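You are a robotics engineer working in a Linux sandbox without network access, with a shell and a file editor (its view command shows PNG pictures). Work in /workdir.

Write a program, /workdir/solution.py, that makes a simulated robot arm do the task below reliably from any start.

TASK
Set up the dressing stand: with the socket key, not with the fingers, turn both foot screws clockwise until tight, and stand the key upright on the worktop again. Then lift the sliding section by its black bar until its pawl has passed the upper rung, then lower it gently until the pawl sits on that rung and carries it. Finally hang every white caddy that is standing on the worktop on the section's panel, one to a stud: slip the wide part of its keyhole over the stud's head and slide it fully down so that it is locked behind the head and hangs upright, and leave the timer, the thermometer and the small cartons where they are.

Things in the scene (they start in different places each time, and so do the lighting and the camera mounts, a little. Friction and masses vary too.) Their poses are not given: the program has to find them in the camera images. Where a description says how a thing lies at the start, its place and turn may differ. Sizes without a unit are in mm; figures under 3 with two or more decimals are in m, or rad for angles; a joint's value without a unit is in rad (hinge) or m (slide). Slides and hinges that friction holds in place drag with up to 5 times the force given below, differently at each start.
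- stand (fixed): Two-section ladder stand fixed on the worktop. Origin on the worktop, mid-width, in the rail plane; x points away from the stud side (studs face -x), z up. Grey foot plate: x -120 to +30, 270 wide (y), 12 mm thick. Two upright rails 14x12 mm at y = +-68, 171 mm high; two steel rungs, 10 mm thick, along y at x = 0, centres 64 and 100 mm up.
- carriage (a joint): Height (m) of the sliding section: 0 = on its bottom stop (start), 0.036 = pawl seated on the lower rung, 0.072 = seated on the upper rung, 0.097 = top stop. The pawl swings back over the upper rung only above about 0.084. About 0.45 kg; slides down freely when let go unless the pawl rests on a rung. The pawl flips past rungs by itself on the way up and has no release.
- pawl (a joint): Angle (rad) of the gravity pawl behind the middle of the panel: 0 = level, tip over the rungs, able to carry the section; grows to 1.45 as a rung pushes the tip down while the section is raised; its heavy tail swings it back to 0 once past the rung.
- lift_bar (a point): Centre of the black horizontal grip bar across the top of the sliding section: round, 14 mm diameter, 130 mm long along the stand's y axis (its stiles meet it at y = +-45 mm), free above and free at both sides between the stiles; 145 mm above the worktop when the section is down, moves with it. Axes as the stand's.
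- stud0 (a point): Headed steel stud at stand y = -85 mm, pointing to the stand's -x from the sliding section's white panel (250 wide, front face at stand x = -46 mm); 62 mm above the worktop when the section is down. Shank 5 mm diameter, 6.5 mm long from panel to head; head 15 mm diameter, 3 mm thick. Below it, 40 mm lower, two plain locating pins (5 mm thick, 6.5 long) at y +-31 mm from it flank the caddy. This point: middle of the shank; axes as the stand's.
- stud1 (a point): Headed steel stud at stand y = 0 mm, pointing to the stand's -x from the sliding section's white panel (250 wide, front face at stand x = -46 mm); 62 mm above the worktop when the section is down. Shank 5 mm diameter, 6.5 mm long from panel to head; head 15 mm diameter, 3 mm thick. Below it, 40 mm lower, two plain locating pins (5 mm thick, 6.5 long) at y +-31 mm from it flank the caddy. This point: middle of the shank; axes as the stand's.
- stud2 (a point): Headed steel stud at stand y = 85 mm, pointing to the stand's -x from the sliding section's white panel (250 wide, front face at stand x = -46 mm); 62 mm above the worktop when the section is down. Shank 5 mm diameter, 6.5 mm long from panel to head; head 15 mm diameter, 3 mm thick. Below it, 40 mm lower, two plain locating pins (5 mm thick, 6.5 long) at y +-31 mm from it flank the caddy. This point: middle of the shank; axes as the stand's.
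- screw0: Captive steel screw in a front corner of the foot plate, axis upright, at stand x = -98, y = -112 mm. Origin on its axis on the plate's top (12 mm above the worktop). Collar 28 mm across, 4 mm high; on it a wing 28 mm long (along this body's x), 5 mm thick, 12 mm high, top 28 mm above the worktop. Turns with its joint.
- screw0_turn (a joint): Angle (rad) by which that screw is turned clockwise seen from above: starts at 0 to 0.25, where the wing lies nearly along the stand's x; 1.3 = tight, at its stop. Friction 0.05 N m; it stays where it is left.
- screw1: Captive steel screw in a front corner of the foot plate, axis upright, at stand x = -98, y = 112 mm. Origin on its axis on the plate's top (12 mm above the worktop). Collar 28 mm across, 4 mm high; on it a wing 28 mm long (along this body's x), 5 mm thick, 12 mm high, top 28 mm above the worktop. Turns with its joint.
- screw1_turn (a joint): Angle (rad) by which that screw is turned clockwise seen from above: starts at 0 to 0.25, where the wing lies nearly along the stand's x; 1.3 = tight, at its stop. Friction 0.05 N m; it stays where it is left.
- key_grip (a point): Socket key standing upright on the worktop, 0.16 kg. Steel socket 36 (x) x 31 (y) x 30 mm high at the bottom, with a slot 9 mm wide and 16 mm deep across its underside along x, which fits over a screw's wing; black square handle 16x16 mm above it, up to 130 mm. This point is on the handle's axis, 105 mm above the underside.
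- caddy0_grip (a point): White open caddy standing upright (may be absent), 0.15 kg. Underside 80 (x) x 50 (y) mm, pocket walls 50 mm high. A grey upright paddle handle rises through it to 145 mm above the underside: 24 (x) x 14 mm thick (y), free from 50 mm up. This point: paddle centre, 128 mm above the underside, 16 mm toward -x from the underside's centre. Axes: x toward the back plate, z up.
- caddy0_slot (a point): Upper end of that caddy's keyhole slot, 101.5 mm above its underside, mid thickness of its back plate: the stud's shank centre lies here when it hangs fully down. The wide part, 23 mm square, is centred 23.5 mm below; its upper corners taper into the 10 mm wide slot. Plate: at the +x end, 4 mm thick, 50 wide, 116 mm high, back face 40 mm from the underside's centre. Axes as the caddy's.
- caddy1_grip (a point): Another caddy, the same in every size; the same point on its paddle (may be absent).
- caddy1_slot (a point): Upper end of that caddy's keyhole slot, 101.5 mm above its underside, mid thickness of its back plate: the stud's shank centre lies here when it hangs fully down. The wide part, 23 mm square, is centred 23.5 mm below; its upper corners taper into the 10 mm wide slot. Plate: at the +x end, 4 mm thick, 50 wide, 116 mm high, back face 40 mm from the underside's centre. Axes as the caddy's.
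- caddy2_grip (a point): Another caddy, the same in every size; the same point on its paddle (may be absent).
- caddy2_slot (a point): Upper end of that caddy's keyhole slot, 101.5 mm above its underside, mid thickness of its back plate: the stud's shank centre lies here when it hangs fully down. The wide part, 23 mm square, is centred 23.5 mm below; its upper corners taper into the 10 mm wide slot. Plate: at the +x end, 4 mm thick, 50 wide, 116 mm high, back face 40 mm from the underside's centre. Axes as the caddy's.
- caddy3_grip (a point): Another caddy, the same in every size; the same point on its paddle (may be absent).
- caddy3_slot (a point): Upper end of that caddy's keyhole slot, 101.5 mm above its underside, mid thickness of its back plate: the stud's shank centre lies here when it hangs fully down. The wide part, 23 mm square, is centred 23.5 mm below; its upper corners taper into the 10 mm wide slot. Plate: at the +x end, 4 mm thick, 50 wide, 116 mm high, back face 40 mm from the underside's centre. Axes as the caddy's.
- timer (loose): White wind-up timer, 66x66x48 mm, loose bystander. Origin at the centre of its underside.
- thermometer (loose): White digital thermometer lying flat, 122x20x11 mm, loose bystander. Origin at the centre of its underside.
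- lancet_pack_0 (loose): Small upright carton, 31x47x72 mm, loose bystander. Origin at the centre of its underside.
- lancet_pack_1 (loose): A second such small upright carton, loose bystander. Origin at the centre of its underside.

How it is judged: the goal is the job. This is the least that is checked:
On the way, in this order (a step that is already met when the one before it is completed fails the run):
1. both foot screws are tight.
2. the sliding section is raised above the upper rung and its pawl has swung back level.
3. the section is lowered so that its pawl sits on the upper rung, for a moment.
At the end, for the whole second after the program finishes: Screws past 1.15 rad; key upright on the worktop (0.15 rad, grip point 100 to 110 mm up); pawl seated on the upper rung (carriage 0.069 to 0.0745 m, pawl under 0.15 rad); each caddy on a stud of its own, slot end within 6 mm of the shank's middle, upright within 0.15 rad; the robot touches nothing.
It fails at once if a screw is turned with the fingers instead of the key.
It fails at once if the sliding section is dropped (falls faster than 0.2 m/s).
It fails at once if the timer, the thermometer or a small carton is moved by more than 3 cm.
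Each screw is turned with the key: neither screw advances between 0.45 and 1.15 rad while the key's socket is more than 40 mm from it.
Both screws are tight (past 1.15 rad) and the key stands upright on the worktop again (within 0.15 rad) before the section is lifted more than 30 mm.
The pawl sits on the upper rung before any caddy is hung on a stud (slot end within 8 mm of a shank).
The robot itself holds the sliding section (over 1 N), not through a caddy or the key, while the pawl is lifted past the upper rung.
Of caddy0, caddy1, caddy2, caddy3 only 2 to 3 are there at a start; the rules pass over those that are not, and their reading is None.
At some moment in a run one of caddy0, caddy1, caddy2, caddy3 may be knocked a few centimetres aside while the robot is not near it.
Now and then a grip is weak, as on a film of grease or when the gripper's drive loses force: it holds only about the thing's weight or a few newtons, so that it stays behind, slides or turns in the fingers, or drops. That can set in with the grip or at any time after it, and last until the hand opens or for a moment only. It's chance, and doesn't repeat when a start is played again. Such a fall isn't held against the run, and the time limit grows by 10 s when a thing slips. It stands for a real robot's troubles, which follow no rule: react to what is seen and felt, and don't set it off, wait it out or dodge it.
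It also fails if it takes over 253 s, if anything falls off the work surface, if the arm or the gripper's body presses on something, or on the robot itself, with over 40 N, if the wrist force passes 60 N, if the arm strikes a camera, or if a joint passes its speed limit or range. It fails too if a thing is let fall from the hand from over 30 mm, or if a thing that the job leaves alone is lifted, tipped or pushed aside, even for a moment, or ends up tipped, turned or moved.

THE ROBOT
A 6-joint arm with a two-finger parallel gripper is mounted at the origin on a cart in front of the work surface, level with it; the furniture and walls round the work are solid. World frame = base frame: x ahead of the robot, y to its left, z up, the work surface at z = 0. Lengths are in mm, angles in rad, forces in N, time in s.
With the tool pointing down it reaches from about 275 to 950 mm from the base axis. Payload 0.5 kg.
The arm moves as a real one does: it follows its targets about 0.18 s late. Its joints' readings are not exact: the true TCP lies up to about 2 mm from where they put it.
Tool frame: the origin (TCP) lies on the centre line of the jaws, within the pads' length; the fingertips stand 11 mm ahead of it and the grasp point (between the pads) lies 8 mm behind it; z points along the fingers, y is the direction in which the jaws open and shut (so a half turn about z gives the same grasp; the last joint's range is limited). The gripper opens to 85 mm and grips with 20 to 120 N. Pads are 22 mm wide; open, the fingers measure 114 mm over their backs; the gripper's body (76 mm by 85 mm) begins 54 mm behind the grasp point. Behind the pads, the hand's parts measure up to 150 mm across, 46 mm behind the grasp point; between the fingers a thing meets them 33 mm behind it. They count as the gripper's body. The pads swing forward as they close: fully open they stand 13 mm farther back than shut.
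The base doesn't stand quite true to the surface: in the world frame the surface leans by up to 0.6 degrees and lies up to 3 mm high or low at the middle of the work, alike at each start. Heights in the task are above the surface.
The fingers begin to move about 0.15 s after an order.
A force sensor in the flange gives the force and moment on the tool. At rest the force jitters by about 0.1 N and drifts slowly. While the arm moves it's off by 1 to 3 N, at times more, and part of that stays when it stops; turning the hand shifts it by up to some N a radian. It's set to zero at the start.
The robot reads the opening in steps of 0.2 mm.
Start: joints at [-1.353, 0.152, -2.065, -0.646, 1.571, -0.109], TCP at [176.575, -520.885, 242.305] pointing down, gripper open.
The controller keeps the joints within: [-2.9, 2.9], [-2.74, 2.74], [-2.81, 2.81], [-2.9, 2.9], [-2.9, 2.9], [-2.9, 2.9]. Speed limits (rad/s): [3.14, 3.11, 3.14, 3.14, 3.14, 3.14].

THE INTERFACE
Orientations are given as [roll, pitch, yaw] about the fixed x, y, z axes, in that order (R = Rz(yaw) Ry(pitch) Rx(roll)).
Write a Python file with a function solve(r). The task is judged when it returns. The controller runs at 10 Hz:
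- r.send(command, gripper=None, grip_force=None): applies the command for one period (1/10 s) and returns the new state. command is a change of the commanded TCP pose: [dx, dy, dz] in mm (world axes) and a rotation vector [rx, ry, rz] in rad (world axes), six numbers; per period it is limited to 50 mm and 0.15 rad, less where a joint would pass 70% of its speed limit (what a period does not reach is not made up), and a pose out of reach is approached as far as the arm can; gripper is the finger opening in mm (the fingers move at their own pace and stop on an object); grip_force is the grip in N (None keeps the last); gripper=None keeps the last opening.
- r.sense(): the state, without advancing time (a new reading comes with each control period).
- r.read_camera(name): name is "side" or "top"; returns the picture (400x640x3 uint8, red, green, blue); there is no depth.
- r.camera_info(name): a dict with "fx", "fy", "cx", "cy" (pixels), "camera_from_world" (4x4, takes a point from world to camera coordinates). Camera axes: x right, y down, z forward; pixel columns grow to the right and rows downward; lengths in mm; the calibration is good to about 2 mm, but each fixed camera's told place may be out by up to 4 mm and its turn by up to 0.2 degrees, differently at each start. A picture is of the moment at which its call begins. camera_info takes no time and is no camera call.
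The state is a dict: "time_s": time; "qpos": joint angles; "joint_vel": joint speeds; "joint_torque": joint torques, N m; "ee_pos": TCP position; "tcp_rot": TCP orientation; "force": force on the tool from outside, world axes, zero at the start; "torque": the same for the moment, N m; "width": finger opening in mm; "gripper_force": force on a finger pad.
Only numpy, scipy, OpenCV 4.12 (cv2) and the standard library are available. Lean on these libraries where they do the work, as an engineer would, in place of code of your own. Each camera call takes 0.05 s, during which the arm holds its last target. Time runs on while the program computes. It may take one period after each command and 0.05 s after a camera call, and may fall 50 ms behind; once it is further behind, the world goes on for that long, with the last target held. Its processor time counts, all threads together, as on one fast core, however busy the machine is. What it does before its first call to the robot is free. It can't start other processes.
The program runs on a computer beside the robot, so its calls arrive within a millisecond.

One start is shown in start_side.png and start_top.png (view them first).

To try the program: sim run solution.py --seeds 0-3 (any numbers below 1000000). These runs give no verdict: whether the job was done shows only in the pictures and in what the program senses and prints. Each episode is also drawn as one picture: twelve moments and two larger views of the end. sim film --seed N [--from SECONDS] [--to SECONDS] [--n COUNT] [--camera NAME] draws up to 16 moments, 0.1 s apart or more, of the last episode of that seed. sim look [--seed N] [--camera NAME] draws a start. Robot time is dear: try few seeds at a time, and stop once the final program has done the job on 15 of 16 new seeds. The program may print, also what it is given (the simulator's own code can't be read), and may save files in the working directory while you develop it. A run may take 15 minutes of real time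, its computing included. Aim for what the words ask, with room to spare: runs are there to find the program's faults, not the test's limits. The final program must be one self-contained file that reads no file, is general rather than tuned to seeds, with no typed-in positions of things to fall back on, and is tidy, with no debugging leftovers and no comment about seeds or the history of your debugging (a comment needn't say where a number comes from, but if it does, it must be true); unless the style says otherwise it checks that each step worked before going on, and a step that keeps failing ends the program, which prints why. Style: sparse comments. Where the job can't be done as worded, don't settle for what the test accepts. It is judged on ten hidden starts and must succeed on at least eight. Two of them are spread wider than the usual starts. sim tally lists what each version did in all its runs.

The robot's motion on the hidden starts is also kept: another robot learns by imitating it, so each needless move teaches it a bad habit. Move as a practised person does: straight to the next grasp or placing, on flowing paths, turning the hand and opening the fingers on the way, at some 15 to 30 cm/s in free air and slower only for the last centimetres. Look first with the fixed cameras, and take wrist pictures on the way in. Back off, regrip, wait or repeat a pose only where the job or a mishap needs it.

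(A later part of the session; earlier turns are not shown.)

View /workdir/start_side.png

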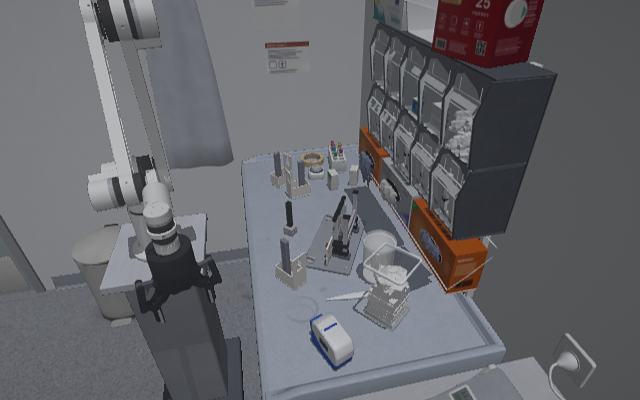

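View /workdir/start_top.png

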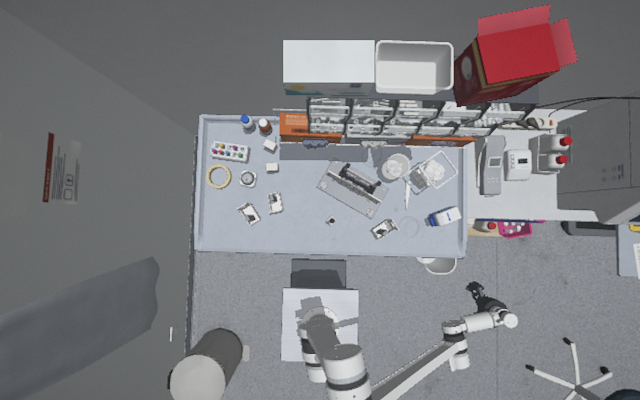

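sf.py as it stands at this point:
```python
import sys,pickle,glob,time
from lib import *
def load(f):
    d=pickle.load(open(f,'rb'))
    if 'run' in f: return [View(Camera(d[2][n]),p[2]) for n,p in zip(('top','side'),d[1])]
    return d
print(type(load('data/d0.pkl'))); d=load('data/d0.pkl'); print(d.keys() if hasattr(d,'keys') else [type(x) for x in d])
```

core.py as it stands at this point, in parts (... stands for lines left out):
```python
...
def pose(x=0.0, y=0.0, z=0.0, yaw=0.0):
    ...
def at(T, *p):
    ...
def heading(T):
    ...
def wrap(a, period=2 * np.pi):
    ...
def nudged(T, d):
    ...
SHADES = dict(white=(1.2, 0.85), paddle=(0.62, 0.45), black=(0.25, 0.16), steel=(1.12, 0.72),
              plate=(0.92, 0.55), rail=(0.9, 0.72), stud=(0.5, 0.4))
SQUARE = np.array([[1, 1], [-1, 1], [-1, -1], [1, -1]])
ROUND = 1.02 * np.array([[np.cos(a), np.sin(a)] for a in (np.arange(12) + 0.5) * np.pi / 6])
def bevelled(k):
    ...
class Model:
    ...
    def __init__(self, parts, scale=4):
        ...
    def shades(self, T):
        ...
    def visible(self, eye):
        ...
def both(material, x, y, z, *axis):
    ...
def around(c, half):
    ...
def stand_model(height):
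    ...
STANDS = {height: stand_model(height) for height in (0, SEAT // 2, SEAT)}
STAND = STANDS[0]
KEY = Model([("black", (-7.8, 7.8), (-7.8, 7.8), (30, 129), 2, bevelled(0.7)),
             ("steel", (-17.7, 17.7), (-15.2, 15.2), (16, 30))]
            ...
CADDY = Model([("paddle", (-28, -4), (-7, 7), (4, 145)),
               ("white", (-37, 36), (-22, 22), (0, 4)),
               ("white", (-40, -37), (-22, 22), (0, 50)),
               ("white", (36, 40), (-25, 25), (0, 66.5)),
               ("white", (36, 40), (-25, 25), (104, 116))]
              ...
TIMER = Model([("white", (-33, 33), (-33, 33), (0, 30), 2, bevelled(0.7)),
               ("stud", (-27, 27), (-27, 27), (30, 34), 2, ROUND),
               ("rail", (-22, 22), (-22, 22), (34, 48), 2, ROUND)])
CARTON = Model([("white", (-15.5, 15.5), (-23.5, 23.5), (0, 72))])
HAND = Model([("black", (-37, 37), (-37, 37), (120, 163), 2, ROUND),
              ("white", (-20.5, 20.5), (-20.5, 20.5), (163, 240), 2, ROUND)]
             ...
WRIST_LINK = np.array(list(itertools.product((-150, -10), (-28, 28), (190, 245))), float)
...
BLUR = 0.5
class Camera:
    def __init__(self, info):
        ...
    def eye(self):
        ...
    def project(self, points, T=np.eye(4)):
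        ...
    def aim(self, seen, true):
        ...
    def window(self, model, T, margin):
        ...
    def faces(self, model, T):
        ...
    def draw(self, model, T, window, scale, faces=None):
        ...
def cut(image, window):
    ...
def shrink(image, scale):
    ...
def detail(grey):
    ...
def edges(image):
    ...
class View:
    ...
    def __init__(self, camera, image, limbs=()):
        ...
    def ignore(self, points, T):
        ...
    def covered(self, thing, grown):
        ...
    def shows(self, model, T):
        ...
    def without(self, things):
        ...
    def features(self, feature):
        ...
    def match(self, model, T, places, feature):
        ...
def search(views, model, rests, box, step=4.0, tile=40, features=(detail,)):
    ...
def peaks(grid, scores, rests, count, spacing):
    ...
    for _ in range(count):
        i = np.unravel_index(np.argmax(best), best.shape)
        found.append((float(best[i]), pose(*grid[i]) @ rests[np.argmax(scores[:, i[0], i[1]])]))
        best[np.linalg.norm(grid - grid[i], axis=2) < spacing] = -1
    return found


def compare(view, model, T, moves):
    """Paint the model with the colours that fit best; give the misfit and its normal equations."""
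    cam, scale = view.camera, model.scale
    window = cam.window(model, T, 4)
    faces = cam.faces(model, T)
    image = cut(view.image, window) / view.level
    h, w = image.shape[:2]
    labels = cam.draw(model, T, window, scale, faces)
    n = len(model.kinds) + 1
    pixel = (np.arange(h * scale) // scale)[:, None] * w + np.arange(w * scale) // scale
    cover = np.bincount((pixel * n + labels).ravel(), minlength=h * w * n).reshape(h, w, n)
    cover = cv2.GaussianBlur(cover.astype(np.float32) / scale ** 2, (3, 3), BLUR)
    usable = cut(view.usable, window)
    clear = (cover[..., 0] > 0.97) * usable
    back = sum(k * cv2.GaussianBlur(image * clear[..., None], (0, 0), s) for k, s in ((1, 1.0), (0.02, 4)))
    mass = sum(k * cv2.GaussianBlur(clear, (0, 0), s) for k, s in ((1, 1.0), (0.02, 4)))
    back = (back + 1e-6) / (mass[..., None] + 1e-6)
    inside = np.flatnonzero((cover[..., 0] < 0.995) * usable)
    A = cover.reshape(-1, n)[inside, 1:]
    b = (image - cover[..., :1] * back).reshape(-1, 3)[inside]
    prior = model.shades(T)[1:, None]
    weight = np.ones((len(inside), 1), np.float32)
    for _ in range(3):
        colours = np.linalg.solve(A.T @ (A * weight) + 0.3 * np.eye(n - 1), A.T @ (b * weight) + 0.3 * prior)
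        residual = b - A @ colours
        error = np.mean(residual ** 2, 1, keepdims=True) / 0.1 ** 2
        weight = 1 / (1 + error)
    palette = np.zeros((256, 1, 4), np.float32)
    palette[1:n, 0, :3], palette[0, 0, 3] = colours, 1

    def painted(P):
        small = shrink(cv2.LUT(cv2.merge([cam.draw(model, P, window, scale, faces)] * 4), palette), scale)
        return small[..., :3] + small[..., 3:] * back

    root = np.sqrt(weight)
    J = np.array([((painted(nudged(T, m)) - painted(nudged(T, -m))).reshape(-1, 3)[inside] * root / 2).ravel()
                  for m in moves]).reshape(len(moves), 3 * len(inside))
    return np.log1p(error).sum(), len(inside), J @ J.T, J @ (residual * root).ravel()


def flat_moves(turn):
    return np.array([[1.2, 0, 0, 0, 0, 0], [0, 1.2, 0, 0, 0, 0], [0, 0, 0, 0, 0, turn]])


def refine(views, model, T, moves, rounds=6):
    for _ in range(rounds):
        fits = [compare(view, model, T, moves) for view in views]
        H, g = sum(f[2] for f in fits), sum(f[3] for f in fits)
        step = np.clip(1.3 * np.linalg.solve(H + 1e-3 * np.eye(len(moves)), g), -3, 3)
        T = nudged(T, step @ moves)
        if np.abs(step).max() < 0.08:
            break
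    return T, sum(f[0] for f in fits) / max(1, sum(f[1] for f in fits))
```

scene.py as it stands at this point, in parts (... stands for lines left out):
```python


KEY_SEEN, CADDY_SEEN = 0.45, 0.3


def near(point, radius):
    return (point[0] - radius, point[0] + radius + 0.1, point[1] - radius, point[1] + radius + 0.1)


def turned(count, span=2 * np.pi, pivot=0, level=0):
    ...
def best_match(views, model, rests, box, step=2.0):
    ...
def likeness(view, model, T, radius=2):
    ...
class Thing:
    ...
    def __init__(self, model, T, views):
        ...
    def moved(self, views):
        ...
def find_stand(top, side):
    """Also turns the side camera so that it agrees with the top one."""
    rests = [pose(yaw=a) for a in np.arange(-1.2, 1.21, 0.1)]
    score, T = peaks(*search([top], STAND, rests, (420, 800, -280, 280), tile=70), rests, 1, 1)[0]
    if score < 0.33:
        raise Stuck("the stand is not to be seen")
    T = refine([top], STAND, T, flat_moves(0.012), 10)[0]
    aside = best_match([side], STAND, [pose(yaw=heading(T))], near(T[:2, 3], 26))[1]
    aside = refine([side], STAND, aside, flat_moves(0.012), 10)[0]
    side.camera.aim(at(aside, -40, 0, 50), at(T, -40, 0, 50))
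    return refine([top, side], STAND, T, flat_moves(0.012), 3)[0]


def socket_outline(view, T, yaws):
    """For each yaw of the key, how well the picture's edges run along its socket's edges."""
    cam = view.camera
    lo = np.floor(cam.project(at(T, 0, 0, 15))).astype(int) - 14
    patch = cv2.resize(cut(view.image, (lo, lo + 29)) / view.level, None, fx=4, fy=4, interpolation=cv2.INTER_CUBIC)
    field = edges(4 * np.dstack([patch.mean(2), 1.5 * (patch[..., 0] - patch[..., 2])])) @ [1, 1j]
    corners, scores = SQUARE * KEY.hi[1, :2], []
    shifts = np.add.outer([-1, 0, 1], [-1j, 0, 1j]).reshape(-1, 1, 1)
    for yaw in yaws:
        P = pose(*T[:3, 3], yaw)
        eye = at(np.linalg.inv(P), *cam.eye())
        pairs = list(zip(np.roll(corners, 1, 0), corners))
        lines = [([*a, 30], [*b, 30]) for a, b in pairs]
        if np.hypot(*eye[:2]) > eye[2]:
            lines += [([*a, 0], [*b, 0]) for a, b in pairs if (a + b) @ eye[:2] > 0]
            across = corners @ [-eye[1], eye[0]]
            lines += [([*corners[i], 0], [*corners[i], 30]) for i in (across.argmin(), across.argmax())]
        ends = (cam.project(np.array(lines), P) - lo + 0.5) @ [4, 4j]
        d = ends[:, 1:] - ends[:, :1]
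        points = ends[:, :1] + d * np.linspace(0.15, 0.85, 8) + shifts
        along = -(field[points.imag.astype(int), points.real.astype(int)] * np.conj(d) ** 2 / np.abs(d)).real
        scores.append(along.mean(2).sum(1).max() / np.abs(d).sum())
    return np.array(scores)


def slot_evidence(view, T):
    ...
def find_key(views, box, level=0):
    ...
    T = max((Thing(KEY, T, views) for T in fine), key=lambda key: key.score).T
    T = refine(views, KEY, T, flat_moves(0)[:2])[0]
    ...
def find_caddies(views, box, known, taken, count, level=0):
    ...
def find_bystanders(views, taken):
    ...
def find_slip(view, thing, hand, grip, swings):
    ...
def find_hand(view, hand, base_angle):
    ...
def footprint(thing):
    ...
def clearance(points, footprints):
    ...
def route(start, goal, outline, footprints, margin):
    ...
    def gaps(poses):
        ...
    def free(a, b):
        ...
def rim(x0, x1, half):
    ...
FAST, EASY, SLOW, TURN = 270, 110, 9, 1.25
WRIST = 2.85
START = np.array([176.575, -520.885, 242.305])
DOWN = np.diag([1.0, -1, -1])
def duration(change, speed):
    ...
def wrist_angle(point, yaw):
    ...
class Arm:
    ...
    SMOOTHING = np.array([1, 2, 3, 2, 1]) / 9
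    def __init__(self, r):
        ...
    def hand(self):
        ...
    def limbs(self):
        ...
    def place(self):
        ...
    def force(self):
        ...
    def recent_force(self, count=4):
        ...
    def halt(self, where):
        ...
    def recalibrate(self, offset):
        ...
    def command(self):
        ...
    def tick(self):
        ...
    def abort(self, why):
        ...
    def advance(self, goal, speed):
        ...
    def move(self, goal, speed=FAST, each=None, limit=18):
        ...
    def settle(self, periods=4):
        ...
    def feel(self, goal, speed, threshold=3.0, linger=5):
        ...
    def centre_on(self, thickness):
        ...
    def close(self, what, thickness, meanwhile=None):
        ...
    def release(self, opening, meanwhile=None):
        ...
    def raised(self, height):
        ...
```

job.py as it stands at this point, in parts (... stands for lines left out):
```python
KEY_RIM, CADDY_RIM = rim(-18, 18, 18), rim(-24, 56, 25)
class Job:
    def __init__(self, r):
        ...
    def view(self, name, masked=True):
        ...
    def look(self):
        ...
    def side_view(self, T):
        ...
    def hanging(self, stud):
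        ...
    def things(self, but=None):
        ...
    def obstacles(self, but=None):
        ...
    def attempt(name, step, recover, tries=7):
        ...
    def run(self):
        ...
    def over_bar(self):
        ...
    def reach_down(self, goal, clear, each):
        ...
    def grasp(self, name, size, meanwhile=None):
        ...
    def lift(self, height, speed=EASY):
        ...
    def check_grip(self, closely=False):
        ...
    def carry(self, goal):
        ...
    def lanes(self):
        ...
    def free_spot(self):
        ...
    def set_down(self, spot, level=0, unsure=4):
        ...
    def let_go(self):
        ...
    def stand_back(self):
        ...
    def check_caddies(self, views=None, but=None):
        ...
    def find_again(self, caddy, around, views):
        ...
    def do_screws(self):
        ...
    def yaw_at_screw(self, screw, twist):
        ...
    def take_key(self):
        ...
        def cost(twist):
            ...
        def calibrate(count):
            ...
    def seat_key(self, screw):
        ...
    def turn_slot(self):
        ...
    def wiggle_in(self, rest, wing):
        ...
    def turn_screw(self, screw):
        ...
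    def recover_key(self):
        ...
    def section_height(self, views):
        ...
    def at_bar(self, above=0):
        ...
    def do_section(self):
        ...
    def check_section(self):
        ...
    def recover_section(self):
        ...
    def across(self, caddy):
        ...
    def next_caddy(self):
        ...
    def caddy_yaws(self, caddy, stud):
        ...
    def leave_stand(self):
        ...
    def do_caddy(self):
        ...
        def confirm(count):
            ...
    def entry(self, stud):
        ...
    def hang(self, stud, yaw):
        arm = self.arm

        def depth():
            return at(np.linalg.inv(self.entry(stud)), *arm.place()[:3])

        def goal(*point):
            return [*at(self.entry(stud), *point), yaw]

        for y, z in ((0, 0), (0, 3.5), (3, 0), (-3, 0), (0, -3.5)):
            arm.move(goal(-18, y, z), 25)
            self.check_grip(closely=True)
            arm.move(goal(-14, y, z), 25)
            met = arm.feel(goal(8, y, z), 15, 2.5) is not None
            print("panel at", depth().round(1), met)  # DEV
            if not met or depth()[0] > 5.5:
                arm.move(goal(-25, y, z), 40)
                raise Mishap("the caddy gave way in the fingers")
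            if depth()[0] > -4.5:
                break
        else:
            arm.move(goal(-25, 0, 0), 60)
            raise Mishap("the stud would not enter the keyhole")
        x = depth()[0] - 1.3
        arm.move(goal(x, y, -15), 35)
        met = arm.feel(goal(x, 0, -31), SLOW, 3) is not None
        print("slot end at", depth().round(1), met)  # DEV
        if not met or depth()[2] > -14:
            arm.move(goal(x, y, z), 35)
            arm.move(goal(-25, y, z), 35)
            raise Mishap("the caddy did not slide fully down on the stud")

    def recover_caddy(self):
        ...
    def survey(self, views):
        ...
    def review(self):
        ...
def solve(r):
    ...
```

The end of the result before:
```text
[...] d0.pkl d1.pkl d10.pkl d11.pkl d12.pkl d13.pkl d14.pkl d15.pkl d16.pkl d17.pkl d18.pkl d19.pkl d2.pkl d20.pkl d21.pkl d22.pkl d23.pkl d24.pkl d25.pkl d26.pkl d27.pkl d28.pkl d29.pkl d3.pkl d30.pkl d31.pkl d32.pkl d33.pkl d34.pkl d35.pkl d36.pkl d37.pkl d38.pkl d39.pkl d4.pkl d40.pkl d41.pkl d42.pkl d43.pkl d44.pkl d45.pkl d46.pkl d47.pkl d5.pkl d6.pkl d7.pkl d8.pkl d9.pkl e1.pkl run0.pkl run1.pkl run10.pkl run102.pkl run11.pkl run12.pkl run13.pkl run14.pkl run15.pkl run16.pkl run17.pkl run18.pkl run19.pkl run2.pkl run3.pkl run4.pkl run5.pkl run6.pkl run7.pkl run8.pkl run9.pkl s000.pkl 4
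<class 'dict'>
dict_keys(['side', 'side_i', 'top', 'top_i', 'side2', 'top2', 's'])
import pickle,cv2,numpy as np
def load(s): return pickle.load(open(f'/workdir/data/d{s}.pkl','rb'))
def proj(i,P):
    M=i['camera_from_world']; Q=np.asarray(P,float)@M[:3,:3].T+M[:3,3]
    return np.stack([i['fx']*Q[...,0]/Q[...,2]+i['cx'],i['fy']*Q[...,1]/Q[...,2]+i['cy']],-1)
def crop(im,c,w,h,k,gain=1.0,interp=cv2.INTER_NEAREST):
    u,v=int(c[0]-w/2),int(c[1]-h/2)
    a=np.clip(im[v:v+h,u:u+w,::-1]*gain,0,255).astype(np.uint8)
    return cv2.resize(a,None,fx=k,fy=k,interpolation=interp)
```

```bash
cd /workdir; cat > sf.py <<'E'
import sys,pickle,glob,time
import lib
from lib import *
from multiprocessing import Pool
def load(k):
    if k>=100:
        d=pickle.load(open(f'data/run{k}.pkl','rb')); return [View(Camera(d[2][n]),p[2]) for n,p in zip(('top','side'),d[1])]
    d=pickle.load(open(f'data/d{k}.pkl','rb')); return [View(Camera(d[n+'_i']),d[n]) for n in ('top','side')]
SG,EPS,SC=1.2,0.3,0.04
def marks(view, model, T, moves):
    cam, scale = view.camera, model.scale
    window = cam.window(model, T, 4)
    faces = cam.faces(model, T)
    image = cut(view.image, window) / view.level
    h, w = image.shape[:2]
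    labels = cam.draw(model, T, window, scale, faces)
    n = len(model.kinds) + 1
    pixel = (np.arange(h * scale) // scale)[:, None] * w + np.arange(w * scale) // scale
    cover = np.bincount((pixel * n + labels).ravel(), minlength=h * w * n).reshape(h, w, n)
    cover = cv2.GaussianBlur(cover.astype(np.float32) / scale ** 2, (3, 3), BLUR)
    fine=lambda a: a-cv2.GaussianBlur(a,(0,0),SG)
    A=fine(cover).reshape(-1,n)[:,1:]
    inside=np.flatnonzero(np.abs(A).max(1)>0.01); A=A[inside]
    b=(fine(image)/(cv2.GaussianBlur(image,(0,0),3)+EPS)*(1+EPS)).reshape(-1,3)[inside]
    prior = model.shades(T)[1:, None]-1
    weight = np.ones((len(inside), 1), np.float32)
    for _ in range(3):
        colours = np.linalg.solve(A.T @ (A * weight) + 0.1 * np.eye(n - 1), A.T @ (b * weight) + 0.1 * prior)
        residual = b - A @ colours
        error = np.mean(residual ** 2, 1, keepdims=True) / SC ** 2
        weight = 1 / (1 + error)
    palette = np.zeros((256, 1, 3), np.float32); palette[1:n,0]=colours
    def painted(P): return fine(shrink(cv2.LUT(cv2.merge([cam.draw(model, P, window, scale, faces)] * 3), palette), scale))
    root = np.sqrt(weight)
    J = np.array([((painted(nudged(T, m)) - painted(nudged(T, -m))).reshape(-1, 3)[inside] * root / 2).ravel() for m in moves])
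    return np.log1p(error).sum(), len(inside), J @ J.T, J @ (residual * root).ravel()
old=lib.compare
def ref(fn,*a):
    lib.compare=fn
    try: return refine(*a)[0]
    finally: lib.compare=old
v=lambda T:np.array([*T[:2,3],heading(T)*100])
def one(k):
    top,side=load(k)
    rests = [pose(yaw=a) for a in np.arange(-1.2, 1.21, 0.1)]
    g,s=search([top], STAND, rests, (420, 800, -280, 280), tile=70)
    pk = peaks(g,s, rests, 2, 40); score,T0=pk[0]
    g,s=search([top], STAND, rests, (420, 800, -280, 280), tile=70,features=(detail,edges))
    pk2 = peaks(g,s, rests, 2, 40)
    M=flat_moves(0.012)
    a=ref(old,[top],STAND,T0,M,10)
    s1,T1=best_match([top],STAND,[pose(yaw=heading(T0)+d) for d in np.arange(-3,4)*0.025],near(T0[:2,3],14))
    b=ref(old,[top],STAND,T1,M,10); c=ref(marks,[top],STAND,T1,M,10); d=ref(marks,[top],STAND,T0,M,12)
    A = best_match([side], STAND, [pose(yaw=heading(c))], near(c[:2, 3], 26))[1]
    sa,sc=ref(old,[side],STAND,A,M,10),ref(marks,[side],STAND,A,M,10)
    return np.r_[k,score,pk[1][0],pk2[0][0],pk2[1][0],s1,v(a)-v(c),v(T1)-v(c),v(b)-v(c),v(d)-v(c),v(sa)-v(sc),v(sc)-v(c),v(sa)-v(a)]
if __name__=='__main__':
    with Pool(4) as p: X=np.array(p.map(one,[*range(48),102]))
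    print('k sc 2nd scE 2nd fine | old | ncc | ncc+old | coarse+marks | side old | side-top new | old')
    for x in X: print('%3d'%x[0],*['%.2f'%y for y in x[1:6]],*['|'+' '.join('%4.1f'%z for z in y) for y in x[6:].reshape(-1,3)])
    print(X[:-1,6:].mean(0).round(2).reshape(-1,3),X[:-1,6:].std(0).round(2).reshape(-1,3))
E
OPENBLAS_NUM_THREADS=1 python3 sf.py
```

```text
k sc 2nd scE 2nd fine | old | ncc | ncc+old | coarse+marks | side old | side-top new | old
  0 0.65 0.30 0.63 0.31 0.73 |-1.7 -1.0 -0.3 | 1.3  0.2  0.5 |-0.9 -0.8 -0.4 |-1.7 -0.7 -0.3 |-0.4  0.3 -0.1 |-4.9  0.5 -0.4 |-3.6  1.7 -0.2
  1 0.58 0.39 0.60 0.39 0.73 |-1.4  0.0 -0.2 |-0.4  1.5  1.1 |-1.5  0.3  0.2 |-0.3 -0.1 -0.8 |-0.1 -0.2 -0.0 | 4.8 -7.5 -0.1 | 6.1 -7.8  0.0
  2 0.62 0.37 0.61 0.36 0.69 |-0.5 -0.0 -0.1 | 1.6  0.4  0.4 |-0.7 -0.4 -0.4 |-0.1  0.1  0.0 |-0.4 -1.2  0.1 |-2.0  5.9  0.5 |-1.9  4.7  0.7
  3 0.50 0.34 0.54 0.29 0.78 |-0.1 -0.1 -0.0 | 1.8 -1.3 -1.0 |-0.0 -0.0 -0.0 |-0.1  0.0  0.0 | 0.2  0.1 -0.2 | 1.2 -0.3 -0.1 | 1.5 -0.1 -0.3
  4 0.56 0.29 0.55 0.30 0.74 |-0.0 -0.2 -0.2 |-0.2  0.2  1.5 |-0.1 -0.2  0.5 |-0.1  0.3 -0.5 |-0.2  0.3 -0.1 | 3.5 -2.8  0.5 | 3.3 -2.3  0.5
  5 0.63 0.34 0.66 0.33 0.77 | 0.0  0.1 -0.1 |-0.2  0.6  0.5 | 0.0  0.1 -0.1 | 0.0  0.0  0.0 |-0.3 -0.7  0.0 | 1.0  4.5 -0.1 | 0.6  3.7 -0.0
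  6 0.62 0.36 0.57 0.32 0.70 |-1.1  0.4  0.4 |-1.3 -0.6 -1.0 |-1.2 -0.1  0.2 | 0.0  0.3  0.1 |-0.1  0.1 -0.1 | 3.2  5.3 -0.3 | 4.2  5.0 -0.8
  7 0.52 0.29 0.56 0.27 0.78 |-0.7  0.0  0.2 | 0.5  1.5  0.2 |-0.6 -0.0  0.1 |-0.4  0.0 -0.0 | 0.2  0.2 -0.1 |-4.3  1.2  0.4 |-3.5  1.4  0.1
  8 0.53 0.33 0.56 0.32 0.81 |-0.8  0.0  0.0 | 0.9 -0.3  0.1 |-0.5 -0.1  0.0 |-0.5  0.1 -0.1 | 0.3  0.8  0.0 | 1.4 -5.0  0.1 | 2.4 -4.2  0.1
  9 0.54 0.32 0.54 0.31 0.78 |-1.2 -0.7  0.1 |-0.3 -0.3 -0.7 |-1.0 -0.5  0.1 |-0.0 -0.1 -0.0 |-0.1 -0.4  0.1 |-10.0  2.0  0.1 |-8.9  2.4  0.1
 10 0.58 0.41 0.59 0.38 0.79 |-0.3  0.4  0.2 | 0.7  0.7  0.4 |-0.2  0.3  0.2 |-0.4  0.1  0.1 |-0.1 -0.4  0.0 |-1.2  6.2  0.6 |-1.0  5.4  0.4
 11 0.63 0.32 0.59 0.28 0.74 |-0.8 -0.9 -0.0 | 0.4  1.0 -0.6 |-1.7 -0.8 -0.3 | 3.8 -0.9  0.2 |-0.9 -2.6  0.5 | 6.3 11.8  0.6 | 6.2 10.1  1.1
 12 0.61 0.30 0.58 0.30 0.74 | 0.6  0.1 -0.2 |-0.9  0.4 -0.1 | 0.0  0.2 -0.1 | 0.9 -0.8 -0.1 |-0.0 -0.7 -0.0 |-3.8 -0.6  0.8 |-4.4 -1.4  1.0
 13 0.70 0.39 0.69 0.39 0.80 |-0.2 -0.3 -0.1 | 0.2 -1.8 -0.1 |-0.2 -0.3 -0.1 | 0.0  0.0  0.0 |-0.1  0.1 -0.1 |-3.1  2.4  0.1 |-2.9  2.8  0.1
 14 0.66 0.41 0.66 0.39 0.76 |-0.4 -0.1 -0.1 |-0.4  1.8  0.3 |-0.4 -0.1 -0.1 |-0.0 -0.4 -0.2 |-0.2 -0.2 -0.0 |-0.7 -7.0 -0.3 |-0.5 -7.1 -0.2
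 15 0.47 0.35 0.49 0.32 0.77 |-0.3  0.2  0.1 | 0.4 -1.0  0.4 |-0.2  0.1  0.1 |-0.2 -0.0 -0.0 |-0.1 -0.1 -0.1 |-0.1 -2.8 -0.6 | 0.1 -3.2 -0.8
 16 0.57 0.34 0.54 0.32 0.69 |-2.3  0.7 -0.6 | 0.7 -1.5 -1.3 |-1.2  0.5 -0.4 |-0.6  0.3 -0.3 |-0.2  0.0  0.0 | 1.5  0.6  0.0 | 3.6 -0.0  0.7
 17 0.61 0.35 0.57 0.33 0.68 |-2.3 -0.8  1.2 |-1.7 -0.0 -1.9 |-1.5 -0.5 -1.1 |-0.0  0.0  0.4 |-0.2  0.5  0.1 |-0.7 -7.4  0.6 | 1.4 -6.1 -0.4
 18 0.66 0.38 0.62 0.32 0.79 | 0.2 -0.4  0.1 |-1.2  0.7 -0.8 | 0.1 -0.3  0.1 | 0.5 -0.3  0.1 |-0.1 -0.2 -0.0 |-2.6  1.9 -0.0 |-2.9  2.1 -0.1
 19 0.59 0.36 0.63 0.36 0.80 | 0.2 -0.1  0.2 |-1.2  0.6  0.8 | 0.1 -0.1  0.1 |-0.1 -0.0  0.0 | 0.0  0.7  0.1 |-0.7 -5.3 -0.3 |-0.8 -4.4 -0.4
 20 0.64 0.45 0.61 0.39 0.71 |-0.2 -0.1  0.3 |-0.7 -0.7 -0.4 |-0.2 -0.0  0.3 | 0.0 -0.1  0.1 | 0.1 -0.0  0.1 | 1.0 -0.3  0.0 | 1.3 -0.2 -0.1
 21 0.43 0.32 0.48 0.29 0.65 |-1.4  0.7  0.2 |-1.3  1.3  0.2 |-1.4  0.8  0.2 |-0.3 -0.0  0.2 |-0.1  0.1 -0.0 |-8.0 -8.4  0.8 |-6.7 -9.0  0.5
 22 0.63 0.34 0.61 0.33 0.77 |-0.7 -0.3  0.0 | 0.9  1.6  0.3 |-0.4 -0.1 -0.0 |-0.4 -0.3 -0.1 | 0.0 -0.2  0.1 |-1.3  3.3  0.2 |-0.6  3.4  0.3
 23 0.64 0.40 0.57 0.35 0.70 |-0.9 -0.2  0.1 |-1.7 -0.8 -1.3 |-0.9 -0.4  0.0 |-0.0  0.0  0.1 |-0.2 -0.6  0.0 |-2.9  4.4  0.8 |-2.2  4.1  0.7
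 24 0.60 0.35 0.58 0.34 0.74 |-1.3 -0.3  0.0 | 0.2  1.3  0.5 |-1.0 -0.0  0.1 |-0.8 -0.1 -0.1 | 0.0 -0.7  0.1 | 1.0 -12.1  0.3 | 2.3 -12.5  0.3
 25 0.59 0.35 0.56 0.32 0.68 |-1.1  0.2 -0.1 | 1.1 -0.7  0.1 |-0.7  0.0  0.1 |-0.8  0.2 -0.3 |-0.2 -0.5 -0.1 | 4.7  8.3 -0.6 | 5.7  7.6 -0.6
 26 0.63 0.38 0.64 0.37 0.78 |-0.1 -0.1  0.1 |-1.7 -0.2 -0.4 |-0.1 -0.2  0.0 | 0.0  0.1  0.1 |-0.2  0.3 -0.0 | 1.4 -5.5  0.0 | 1.3 -5.1 -0.1
 27 0.59 0.33 0.57 0.30 0.73 |-1.0  0.3  0.1 | 0.5 -0.3 -0.3 |-0.9  0.4  0.1 |-0.5 -0.1  0.1 | 0.0  0.3 -0.1 |-0.4  3.8 -0.5 | 0.7  3.8 -0.8
 28 0.52 0.31 0.51 0.30 0.71 | 0.5  1.2  0.2 |-0.1  0.2  0.2 | 0.3  1.2  0.1 | 0.6 -0.0  0.2 | 0.1 -0.4 -0.4 |-0.8 -4.0  0.5 |-1.2 -5.6 -0.1
 29 0.65 0.36 0.64 0.30 0.81 |-0.1 -0.1 -0.1 | 0.7  1.2  1.3 |-0.2 -0.0 -0.1 | 0.0 -0.2 -0.1 |-0.0 -0.4 -0.1 | 3.1  3.5 -0.2 | 3.2  3.3 -0.2
 30 0.53 0.39 0.52 0.31 0.68 |-3.1  1.2  0.6 |-0.7 -1.6 -0.8 |-1.9  1.0  0.2 | 0.0 -0.0  0.1 |-0.2  0.2  0.1 | 4.4  4.4  0.0 | 7.4  3.4 -0.5
 31 0.55 0.35 0.55 0.31 0.62 |-0.3  1.4 -0.2 |-0.9 -0.8  1.5 |-0.3  1.4 -0.2 | 0.0  0.0  0.0 | 0.1 -0.3 -0.1 |-9.2 -5.8  0.2 |-8.8 -7.5  0.3
 32 0.56 0.34 0.59 0.28 0.81 |-0.8  0.5 -0.1 | 0.2 -0.0 -0.0 |-0.2  0.3  0.0 |-0.8  0.4 -0.1 |-0.1 -0.5  0.0 |-0.2 -1.6  0.3 | 0.5 -2.6  0.5
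 33 0.59 0.35 0.57 0.33 0.73 |-1.4  0.1  0.2 | 0.4  0.2  0.5 |-1.0  0.1 -0.1 |-1.2  0.0 -0.2 |-0.2 -0.0 -0.1 |-2.7 -2.4 -0.1 |-1.5 -2.5 -0.3
 34 0.39 0.29 0.46 0.29 0.72 |-1.1 -0.0 -0.0 |-0.6  0.5 -0.3 |-0.8  0.1  0.1 | 0.0 -0.2 -0.0 |-0.0 -0.2 -0.2 | 4.2  4.7 -0.4 | 5.2  4.5 -0.6
 35 0.65 0.36 0.65 0.37 0.77 | 0.1 -0.5  0.0 | 1.4  0.5 -0.6 | 0.0  0.1  0.0 |-0.0 -0.1 -0.1 |-0.0 -0.5 -0.2 |-0.4 -2.4  0.8 |-0.5 -2.4  0.7
 36 0.51 0.28 0.53 0.28 0.71 |-1.0 -0.3 -0.1 |-1.6  0.8  1.6 |-1.4 -0.3 -0.1 | 0.2  0.0 -0.1 |-0.3  0.8  0.2 | 4.2  3.0 -0.5 | 4.9  4.1 -0.2
 37 0.60 0.31 0.61 0.30 0.74 |-0.5 -0.4 -0.2 |-0.9 -0.2  1.3 |-0.5 -0.6 -0.1 |-0.1  0.0 -0.1 |-0.1 -0.0 -0.1 |-1.8 -2.6  0.0 |-1.4 -2.2  0.1
 38 0.51 0.30 0.53 0.30 0.75 |-0.4 -0.6 -0.2 |-1.0  1.2 -0.8 |-0.3 -0.4 -0.2 |-0.0 -0.2  0.0 |-0.0  0.0 -0.3 | 4.0  0.1 -0.2 | 4.4  0.8 -0.3
 39 0.61 0.36 0.60 0.33 0.76 |-0.3  0.0  0.2 |-1.9 -1.8 -1.3 |-0.3  0.1  0.2 |-0.0 -0.1  0.2 | 0.2 -0.2 -0.1 | 0.7  1.5  0.3 | 1.2  1.3 -0.1
 40 0.60 0.33 0.59 0.31 0.75 |-0.3 -0.3 -0.1 |-0.2  0.0  0.1 |-0.3 -0.3 -0.1 | 0.0  0.0  0.0 |-0.0 -0.4 -0.1 |12.3 11.4 -0.3 |12.6 11.3 -0.3
 41 0.42 0.33 0.50 0.27 0.77 |-1.2 -0.2  0.2 | 1.0  0.9  0.2 |-0.7 -0.4  0.0 |-1.2  0.1  0.3 |-0.1 -0.3 -0.1 | 1.8 -1.1  0.2 | 2.9 -1.2 -0.1
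 42 0.52 0.31 0.52 0.29 0.68 |-0.7 -1.4  0.4 |-2.0  0.1 -0.7 |-0.9 -1.2  0.7 | 0.0  0.0 -0.0 | 0.1  0.1  0.0 | 0.7  8.5  0.7 | 1.5  9.9  0.3
 43 0.61 0.35 0.60 0.36 0.77 |-0.5  0.5 -0.1 |-0.1 -0.3 -0.1 |-0.5  0.4  0.0 | 0.0  0.1 -0.2 |-0.1  0.3 -0.1 | 3.9 -7.7 -0.5 | 4.3 -7.9 -0.5
 44 0.64 0.38 0.60 0.35 0.71 |-1.2  0.4  0.5 |-0.3  0.5 -0.4 |-1.1  0.4  0.1 |-0.4  0.1  0.6 |-0.2 -1.0 -0.3 |-2.4 -5.3 -0.2 |-1.4 -6.6 -1.0
 45 0.60 0.36 0.58 0.33 0.74 |-0.8 -0.6 -0.0 |-0.4 -0.1  0.4 |-0.7 -0.6  0.0 | 0.2  0.3 -0.3 |-0.3 -1.2  0.1 |-7.6 12.0  0.7 |-7.0 11.3  0.9
 46 0.58 0.36 0.58 0.34 0.71 |-0.6 -0.5  0.0 |-2.9  1.8  0.8 |-0.5 -0.4  0.1 | 0.1  0.0  0.0 | 0.2  0.3 -0.1 |-1.1 13.6 -0.0 |-0.3 14.4 -0.1
 47 0.63 0.33 0.63 0.33 0.80 |-0.1  0.2 -0.1 |-0.7 -1.1  0.1 |-0.1  0.2 -0.0 | 0.1  0.1 -0.1 |-0.2 -0.6 -0.2 |-4.6 -1.7  0.1 |-4.7 -2.6  0.1
102 0.38 0.31 0.43 0.28 0.61 | 0.1 -7.8  0.9 | 0.7 -2.3 -0.4 |-1.7 -2.1  0.3 | 2.8 -11.8 -0.0 |-0.2 -0.4 -0.1 |-6.9 -13.4  0.0 |-7.2 -6.1 -1.0
[[-0.7  -0.04  0.05]
 [-0.26  0.12  0.  ]
 [-0.59 -0.02  0.  ]
 [-0.09 -0.04 -0.03]
 [-0.09 -0.19 -0.04]
 [-0.15  0.52  0.1 ]
 [ 0.46  0.38  0.  ]] [[0.71 0.55 0.27]
 [1.04 0.95 0.79]
 [0.53 0.49 0.25]
 [0.71 0.25 0.22]
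 [0.2  0.57 0.14]
 [4.09 5.79 0.41]
 [4.17 5.82 0.49]]
```

```bash
cd /workdir; cat > sf2.py <<'E'
from sf import *
def stand(top,side,fn):
    rests = [pose(yaw=a) for a in np.arange(-1.2, 1.21, 0.1)]
    T0=peaks(*search([top], STAND, rests, (420, 800, -280, 280), tile=70,features=(detail,edges)),rests,1,1)[0][1]
    M=flat_moves(0.012)
    T=best_match([top],STAND,[pose(yaw=heading(T0)+d) for d in np.arange(-3,4)*0.025],near(T0[:2,3],14))[1]
    T=ref(fn,[top],STAND,T,M,12)
    A = best_match([side], STAND, [pose(yaw=heading(T))], near(T[:2, 3], 26))[1]
    A=ref(fn,[side],STAND,A,M,10); side.camera.aim(at(A,-40,0,50),at(T,-40,0,50))
    return ref(fn,[top,side],STAND,T,M,4)
def keyt(k):
    out=[]
    for fn in (old,marks):
        V=load(k); T=stand(*V,fn); K=find_key(V,REACH)[0].T
        for g in (old,marks):
            a,b=(ref(g,[w],KEY,K,flat_moves(0)[:2],10)[:2,3] for w in V); out+=list(b-a)
    return out
def run(k):
    L,P,I=pickle.load(open(f'data/run{k}.pkl','rb'))
    out=[]
    for fn in (None,marks):
        V=[View(Camera(I[n]),p[2]) for n,p in zip(('top','side'),P)]
        T=np.linalg.inv(stand(*V,fn) if fn else find_stand(*V))
        pl=lambda s: at(T,*(at(np.linalg.inv(WORKTOP),*s['ee_pos'])+s['off']))
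        bar=[pl(s)[0] for s in L if s['tag'].startswith('feel<do_section')]
        hang=[pl(a) for a,b in zip(L,L[1:]) if a['tag'].startswith('feel<hang') and b['tag'].startswith('release')]
        scr=[pl(a) for a,b in zip(L,L[1:]) if a['tag'].startswith('turn_screw') and not b['tag'].startswith('turn_s')]
        out+=[np.mean(bar)-BAR_X if bar else np.nan, np.mean(hang,0)[0]+102 if hang else np.nan]
    return [k]+out
if __name__=='__main__':
  with Pool(4) as p:
    X=np.array(p.map(keyt,[*range(48),102])); print(X[-1].round(1)); print(X.mean(0).round(2),X.std(0).round(2),np.abs(X).max(0).round(1),sep='\n')
    X=np.array(p.map(run,[0,1,2,*range(4,20)])); np.set_printoptions(suppress=True); print(X.round(1)); print(np.nanmean(X,0).round(2),np.nanstd(X,0).round(2))
E
OPENBLAS_NUM_THREADS=1 python3 sf2.py
```

```text
[-0.2 -2.  -1.1 -1.7  0.6 -0.   0.  -0.7]
[-0.69 -0.51 -0.72 -0.23 -0.24 -0.64 -0.35 -0.4 ]
[0.84 1.13 0.7  1.3  1.06 1.11 0.8  1.13]
[2.5 3.  2.5 4.6 2.7 3.2 2.1 4.2]
[[ 0.   0.6  1.2 -1.  -0.4]
 [ 1.  -0.2  1.2 -1.6 -0.2]
 [ 2.  -1.2 -1.8 -1.5 -2.1]
 [ 4.  -0.3  0.6 -0.4  0.6]
 [ 5.   0.  -1.1  0.1 -1.1]
 [ 6.  -0.6 -0.3 -1.7 -1.4]
 [ 7.  -1.4 -3.  -2.  -3.5]
 [ 8.  -0.7  0.1 -1.3 -0.5]
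 [ 9.   0.5  1.5 -1.   0.1]
 [10.  -0.7  1.2 -1.2  0.7]
 [11.  -1.   0.7 -1.9 -0.1]
 [12.  -0.5  0.5 -0.2  0.7]
 [13.  -1.6 -1.5 -2.  -1.9]
 [14.  -1.2  1.2 -1.6  0.7]
 [15.  -1.9 -2.8 -2.1 -3. ]
 [16.   1.1  1.3 -1.4 -1.2]
 [17.   0.9  2.2 -1.3 -0. ]
 [18.  -1.6 -0.1 -1.5  0.1]
 [19.  -1.2 -0.9 -1.  -0.8]]
[ 9.84 -0.57  0.01 -1.3  -0.71] [5.71 0.86 1.45 0.59 1.21]
```

```bash
cd /workdir; python3 - <<'E'
def sub(f,a,b):
    s=open(f).read(); assert s.count(a)==1,(f,a,s.count(a)); open(f,'w').write(s.replace(a,b))
s=open('core.py').read()
a,b=s.index('def compare('),s.index('def flat_moves')
s=s[:a]+'''def compare(view, model, T, moves, marks_only=False):
    """Paint the model with the colours that fit best; give the misfit and its normal equations.
    With marks_only just the fine contrast counts, so a shadow across the model does little harm."""
    cam, scale = view.camera, model.scale
    window = cam.window(model, T, 4)
    faces = cam.faces(model, T)
    image = cut(view.image, window) / view.level
    h, w = image.shape[:2]
    labels = cam.draw(model, T, window, scale, faces)
    n = len(model.kinds) + 1
    pixel = (np.arange(h * scale) // scale)[:, None] * w + np.arange(w * scale) // scale
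    cover = np.bincount((pixel * n + labels).ravel(), minlength=h * w * n).reshape(h, w, n)
    cover = cv2.GaussianBlur(cover.astype(np.float32) / scale ** 2, (3, 3), BLUR)
    usable = cut(view.usable, window)

    def filtered(picture):
        return picture - cv2.GaussianBlur(picture, (0, 0), 1.2) if marks_only else picture

    if marks_only:
        back, noise, pull = 1.0, 0.04, 0.1
        target = filtered(image) * 1.3 / (cv2.GaussianBlur(image, (0, 0), 3) + 0.3)
    else:
        clear = (cover[..., 0] > 0.97) * usable
        back = sum(k * cv2.GaussianBlur(image * clear[..., None], (0, 0), s) for k, s in ((1, 1.0), (0.02, 4)))
        mass = sum(k * cv2.GaussianBlur(clear, (0, 0), s) for k, s in ((1, 1.0), (0.02, 4)))
        back, noise, pull = (back + 1e-6) / (mass[..., None] + 1e-6), 0.1, 0.3
        target = image
    cover = filtered(cover)
    inside = np.flatnonzero((np.abs(cover[..., 1:]).sum(2) > (0.015 if marks_only else 0.005)) * usable)
    A = cover.reshape(-1, n)[inside, 1:]
    b = (target - cover[..., :1] * back).reshape(-1, 3)[inside]
    prior = model.shades(T)[1:, None]
    weight = np.ones((len(inside), 1), np.float32)
    for _ in range(3):
        colours = np.linalg.solve(A.T @ (A * weight) + pull * np.eye(n - 1), A.T @ (b * weight) + pull * prior)
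        residual = b - A @ colours
        error = np.mean(residual ** 2, 1, keepdims=True) / noise ** 2
        weight = 1 / (1 + error)
    palette = np.zeros((256, 1, 4), np.float32)
    palette[1:n, 0, :3], palette[0, 0, 3] = colours, 1

    def painted(P):
        small = shrink(cv2.LUT(cv2.merge([cam.draw(model, P, window, scale, faces)] * 4), palette), scale)
        return filtered(small[..., :3] + small[..., 3:] * back)

    root = np.sqrt(weight)
    J = np.array([((painted(nudged(T, m)) - painted(nudged(T, -m))).reshape(-1, 3)[inside] * root / 2).ravel()
                  for m in moves]).reshape(len(moves), 3 * len(inside))
    return np.log1p(error).sum(), len(inside), J @ J.T, J @ (residual * root).ravel()


'''+s[b:]
s=s.replace('moves, rounds=6):','moves, rounds=6, marks_only=False):').replace('compare(view, model, T, moves) for','compare(view, model, T, moves, marks_only) for')
s=s.replace("    return T, sum(f[0] for f in fits) / max(1, sum(f[1] for f in fits))","    return T")
open('core.py','w').write(s)
s=open('scene.py').read()
a,b=s.index('    score, T = peaks(*search([top], STAND'),s.index('def socket_outline')
s=s[:a]+'''    grid, scores = search([top], STAND, rests, (420, 800, -280, 280), tile=70, features=(detail, edges))
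    fine = [best_match([top], STAND, [pose(yaw=heading(T) + 0.025 * k) for k in range(-3, 4)], near(T[:2, 3], 14))
            for _, T in peaks(grid, scores, rests, 2, 40)]
    score, T = max(fine, key=lambda match: match[0])
    if score < STAND_SEEN:
        raise Stuck("the stand is not to be seen")
    moves = flat_moves(0.012)
    T = refine([top], STAND, T, moves, 12, marks_only=True)
    aside = best_match([side], STAND, [pose(yaw=heading(T))], near(T[:2, 3], 30))[1]
    aside = refine([side], STAND, aside, moves, 10, marks_only=True)
    side.camera.aim(at(aside, -40, 0, 50), at(T, -40, 0, 50))
    return refine([top, side], STAND, T, moves, 4, marks_only=True)


'''+s[b:]
s=s.replace('KEY_SEEN, CADDY_SEEN = 0.45, 0.3','STAND_SEEN, KEY_SEEN, CADDY_SEEN = 0.45, 0.45, 0.3')
open('scene.py','w').write(s)
import re
for f in ('scene.py','job.py'):
    s=open(f).read()
    out='';i=0
    for m in re.finditer(r'refine\(',s):
        j=m.end();d=1
        while d: d+={'(':1,')':-1}.get(s[j],0); j+=1
        if s[j:j+3]=='[0]': out+=s[i:j]; i=j+3
    open(f,'w').write(out+s[i:])
sub('job.py','((0, 0), (0, 3.5), (3, 0), (-3, 0), (0, -3.5))','((0, 0), (0, 3.5), (4.5, 0), (-4.5, 0), (0, -3.5), (8, 1), (-8, 1))')
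sub('job.py','goal(x, 0, -31)','goal(x, y, -31)')
sub('job.py','''            raise Mishap("the caddy did not slide fully down on the stud")
''','''            raise Mishap("the caddy did not slide fully down on the stud")
        self.stand = self.stand @ pose(y=y / 2)
''')
E
cp lib.py lib_old.py; cat head.py core.py scene.py job.py > lib.py; grep -n "refine(" lib.py | cut -c1-150
cat > t7.py <<'E'
from lib import *
import lib_old,pickle,io,contextlib,time
from multiprocessing import Pool
class R:
    def __init__(s,k):
        s.d=pickle.load(open(f'data/d{k if k<100 else 0}.pkl','rb'))
        if k>=100:
            L,P,I=pickle.load(open(f'data/run{k}.pkl','rb')); s.d.update(top=P[0][2],side=P[1][2],top_i=I['top'],side_i=I['side'])
    def sense(s): return s.d['s']
    def camera_info(s,n): return s.d[n+'_i']
    def read_camera(s,n): return s.d[n]
def one(k):
    r=R(k);t=time.process_time()
    with contextlib.redirect_stdout(io.StringIO()): j=Job(r); t=time.process_time()-t; o=lib_old.Job(r)
    f=find_caddies(j.look(),REACH,[j.key],[j.plate],4)
    return '%d t%.1f dS %s dK %s %.2f k%.2f '%(k,t,(j.stand-o.stand)[:2,3].round(1),(j.key.T-o.key.T)[:2,3].round(1),wrap(heading(j.key.T)-heading(o.key.T),np.pi),j.key.score)+' '.join('%.2f'%c.score for c in f)
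with Pool(4) as p: print('\n'.join(p.map(one,[*range(48),102])))
E
OPENBLAS_NUM_THREADS=1 python3 t7.py
```

```text
397:def refine(views, model, T, moves, rounds=6, marks_only=False):
452:    T = refine([top], STAND, T, moves, 12, marks_only=True)
454:    aside = refine([side], STAND, aside, moves, 10, marks_only=True)
456:    return refine([top, side], STAND, T, moves, 4, marks_only=True)
498:    T = refine(views, KEY, T, flat_moves(0)[:2])
500:    seen = [refine([view], KEY, T, flat_moves(0)[:2]) for view in views]
517:    things = [Thing(CADDY, refine(views, CADDY, T, flat_moves(0.04)), views) for _, T in fine[:count + 1]]
555:    return refine([view], HAND, rough, flat_moves(0)[:2])
911:            self.slot_odds += slot_evidence(view, refine([view], KEY, T, flat_moves(0)[:2], 3))
915:            shift = (np.linalg.inv(T) @ refine([view], CADDY, T, moves))[:3, 3]
0 t3.1 dS [1.5 0.8] dK [1.  0.1] 1.43 k0.69 0.74 0.64 0.59 0.19
1 t2.7 dS [ 1.4 -0.2] dK [ 0.4 -1.7] 1.54 k0.71 0.74 0.68 0.20 0.20
2 t2.6 dS [ 0.4 -0.1] dK [ 0.2 -0.2] -0.03 k0.63 0.56 0.56 0.55 0.27
3 t2.7 dS [0.1 0.1] dK [0.1 0.1] 0.00 k0.79 0.78 0.75 0.22 0.18
4 t3.1 dS [-0.   0.3] dK [-0.3  0.3] 0.00 k0.81 0.79 0.66 0.56 0.22
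5 t2.6 dS [-0.1 -0.3] dK [-0.5 -0.8] 0.00 k0.74 0.74 0.70 0.18 0.00
6 t2.6 dS [ 1.1 -0.4] dK [ 0.8 -0.5] 0.03 k0.78 0.72 0.67 0.16 0.11
7 t2.8 dS [ 0.6 -0. ] dK [0.7 0.2] 0.00 k0.85 0.74 0.72 0.24 0.21
8 t2.9 dS [0.7 0.4] dK [-0.3  0.2] 0.03 k0.78 0.76 0.69 0.64 0.23
9 t2.7 dS [1.3 0.7] dK [1. 0.] 0.00 k0.73 0.70 0.59 0.54 0.13
10 t2.7 dS [ 0.3 -0.5] dK [ 0.2 -0.3] 0.03 k0.79 0.75 0.67 0.21 0.16
11 t2.7 dS [1.  0.8] dK [-0.  0.] 0.00 k0.73 0.71 0.56 0.52 0.28
12 t3.6 dS [-0.5 -0.3] dK [-0.5 -0.3] 0.00 k0.87 0.72 0.66 0.65 0.20
13 t2.6 dS [0.4 0.4] dK [0.2 0. ] 0.00 k0.74 0.74 0.66 0.66 0.15
14 t2.7 dS [0.4 0. ] dK [ 0.3 -0. ] -1.57 k0.68 0.62 0.51 0.19 0.19
15 t2.8 dS [ 0.4 -0.3] dK [ 0.1 -1.3] 0.00 k0.69 0.71 0.69 0.14 0.14
16 t2.9 dS [ 2.3 -0.7] dK [ 1.8 -0.1] 0.00 k0.66 0.69 0.68 0.61 0.20
17 t3.2 dS [2.2 0.7] dK [ 1.3 -0.3] 0.00 k0.74 0.75 0.67 0.26 0.12
18 t2.6 dS [-0.2  0.4] dK [-0.   0.6] 0.00 k0.80 0.69 0.58 0.18 0.13
19 t2.7 dS [-0.2  0.3] dK [-0.3  0.3] 0.00 k0.79 0.73 0.71 0.23 0.19
20 t2.7 dS [0.2 0.1] dK [0.2 0.1] 0.00 k0.69 0.56 0.47 0.44 0.18
21 t3.0 dS [ 1.4 -0.4] dK [ 1.1 -0.9] 0.00 k0.69 0.67 0.67 0.61 0.19
22 t2.7 dS [0.6 0.1] dK [0.8 0.3] 0.00 k0.79 0.74 0.72 0.20 0.13
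23 t2.8 dS [1.  0.2] dK [1. 0.] 0.00 k0.69 0.60 0.47 0.22 0.21
24 t2.7 dS [1.4 0.6] dK [1.7 0.2] 0.00 k0.81 0.64 0.61 0.60 0.20
25 t3.0 dS [ 1.  -0.3] dK [ 1.3 -0.1] 0.00 k0.55 0.56 0.44 0.37 0.15
26 t2.7 dS [-0.1  0.4] dK [-0.2  0. ] 0.00 k0.56 0.70 0.69 0.62
27 t2.7 dS [ 0.9 -0.3] dK [0.8 0.1] 0.03 k0.60 0.68 0.65 0.12 0.12
28 t3.1 dS [-0.3 -1. ] dK [-0.2 -0.8] 0.00 k0.69 0.67 0.62 0.19 0.12
29 t2.8 dS [0.2 0. ] dK [ 0.1 -0.1] 0.00 k0.79 0.79 0.76 0.24 0.12
30 t2.7 dS [ 3.5 -1. ] dK [ 3.2 -0.6] 0.00 k0.72 0.63 0.51 0.19 0.19
31 t2.9 dS [ 0.5 -1.2] dK [ 0.6 -0.9] -0.03 k0.77 0.65 0.63 0.24 0.15
32 t2.9 dS [ 0.6 -0.5] dK [ 0.9 -0.7] 0.00 k0.84 0.74 0.69 0.15 0.13
33 t2.8 dS [ 1.4 -0.2] dK [ 1.1 -0.4] 0.00 k0.79 0.68 0.63 0.14 0.11
34 t2.7 dS [ 1.1 -0.2] dK [ 1.  -0.1] -0.03 k0.83 0.76 0.74 0.73 0.20
35 t2.7 dS [-0.   0.5] dK [ 0.1 -0.1] 0.00 k0.71 0.67 0.63 0.25 0.20
36 t2.8 dS [0.9 0.4] dK [0.4 0.1] 0.00 k0.72 0.70 0.59 0.19 0.09
37 t3.0 dS [0.5 0.5] dK [0.3 0.5] 0.00 k0.80 0.80 0.72 0.21 0.15
38 t2.7 dS [0.3 0.6] dK [0.2 0.4] 0.00 k0.74 0.76 0.67 0.27 0.25
39 t2.6 dS [0.3 0.3] dK [0.5 0.1] 0.00 k0.77 0.75 0.73 0.64 0.18
40 t2.9 dS [0.4 0. ] dK [ 0.2 -0.2] 0.00 k0.70 0.78 0.70 0.27 0.26
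41 t2.8 dS [1.3 0.3] dK [1.  0.3] 0.03 k0.87 0.78 0.74 0.71 0.06
42 t2.8 dS [0.9 1.5] dK [0.4 0.3] 1.57 k0.75 0.70 0.61 0.58 0.23
43 t2.6 dS [ 0.4 -0.3] dK [-0.2  0.1] -1.57 k0.76 0.69 0.66 0.65 0.14
44 t2.8 dS [ 1.2 -0.2] dK [ 0.7 -0.9] 0.00 k0.71 0.60 0.52 0.51 0.19
45 t2.7 dS [0.9 0.6] dK [ 1.7 -0.2] 0.03 k0.70 0.62 0.51 0.51 0.21
46 t3.2 dS [0.3 0.2] dK [0.3 0.2] 0.00 k0.68 0.71 0.71 0.19 0.13
47 t2.6 dS [ 0.1 -0.3] dK [ 0.1 -0.5] 0.00 k0.81 0.72 0.72 0.67 0.16
102 t2.6 dS [0.  7.8] dK [-2.   2.1] 0.00 k0.64 0.55 0.54 0.19 0.13
```

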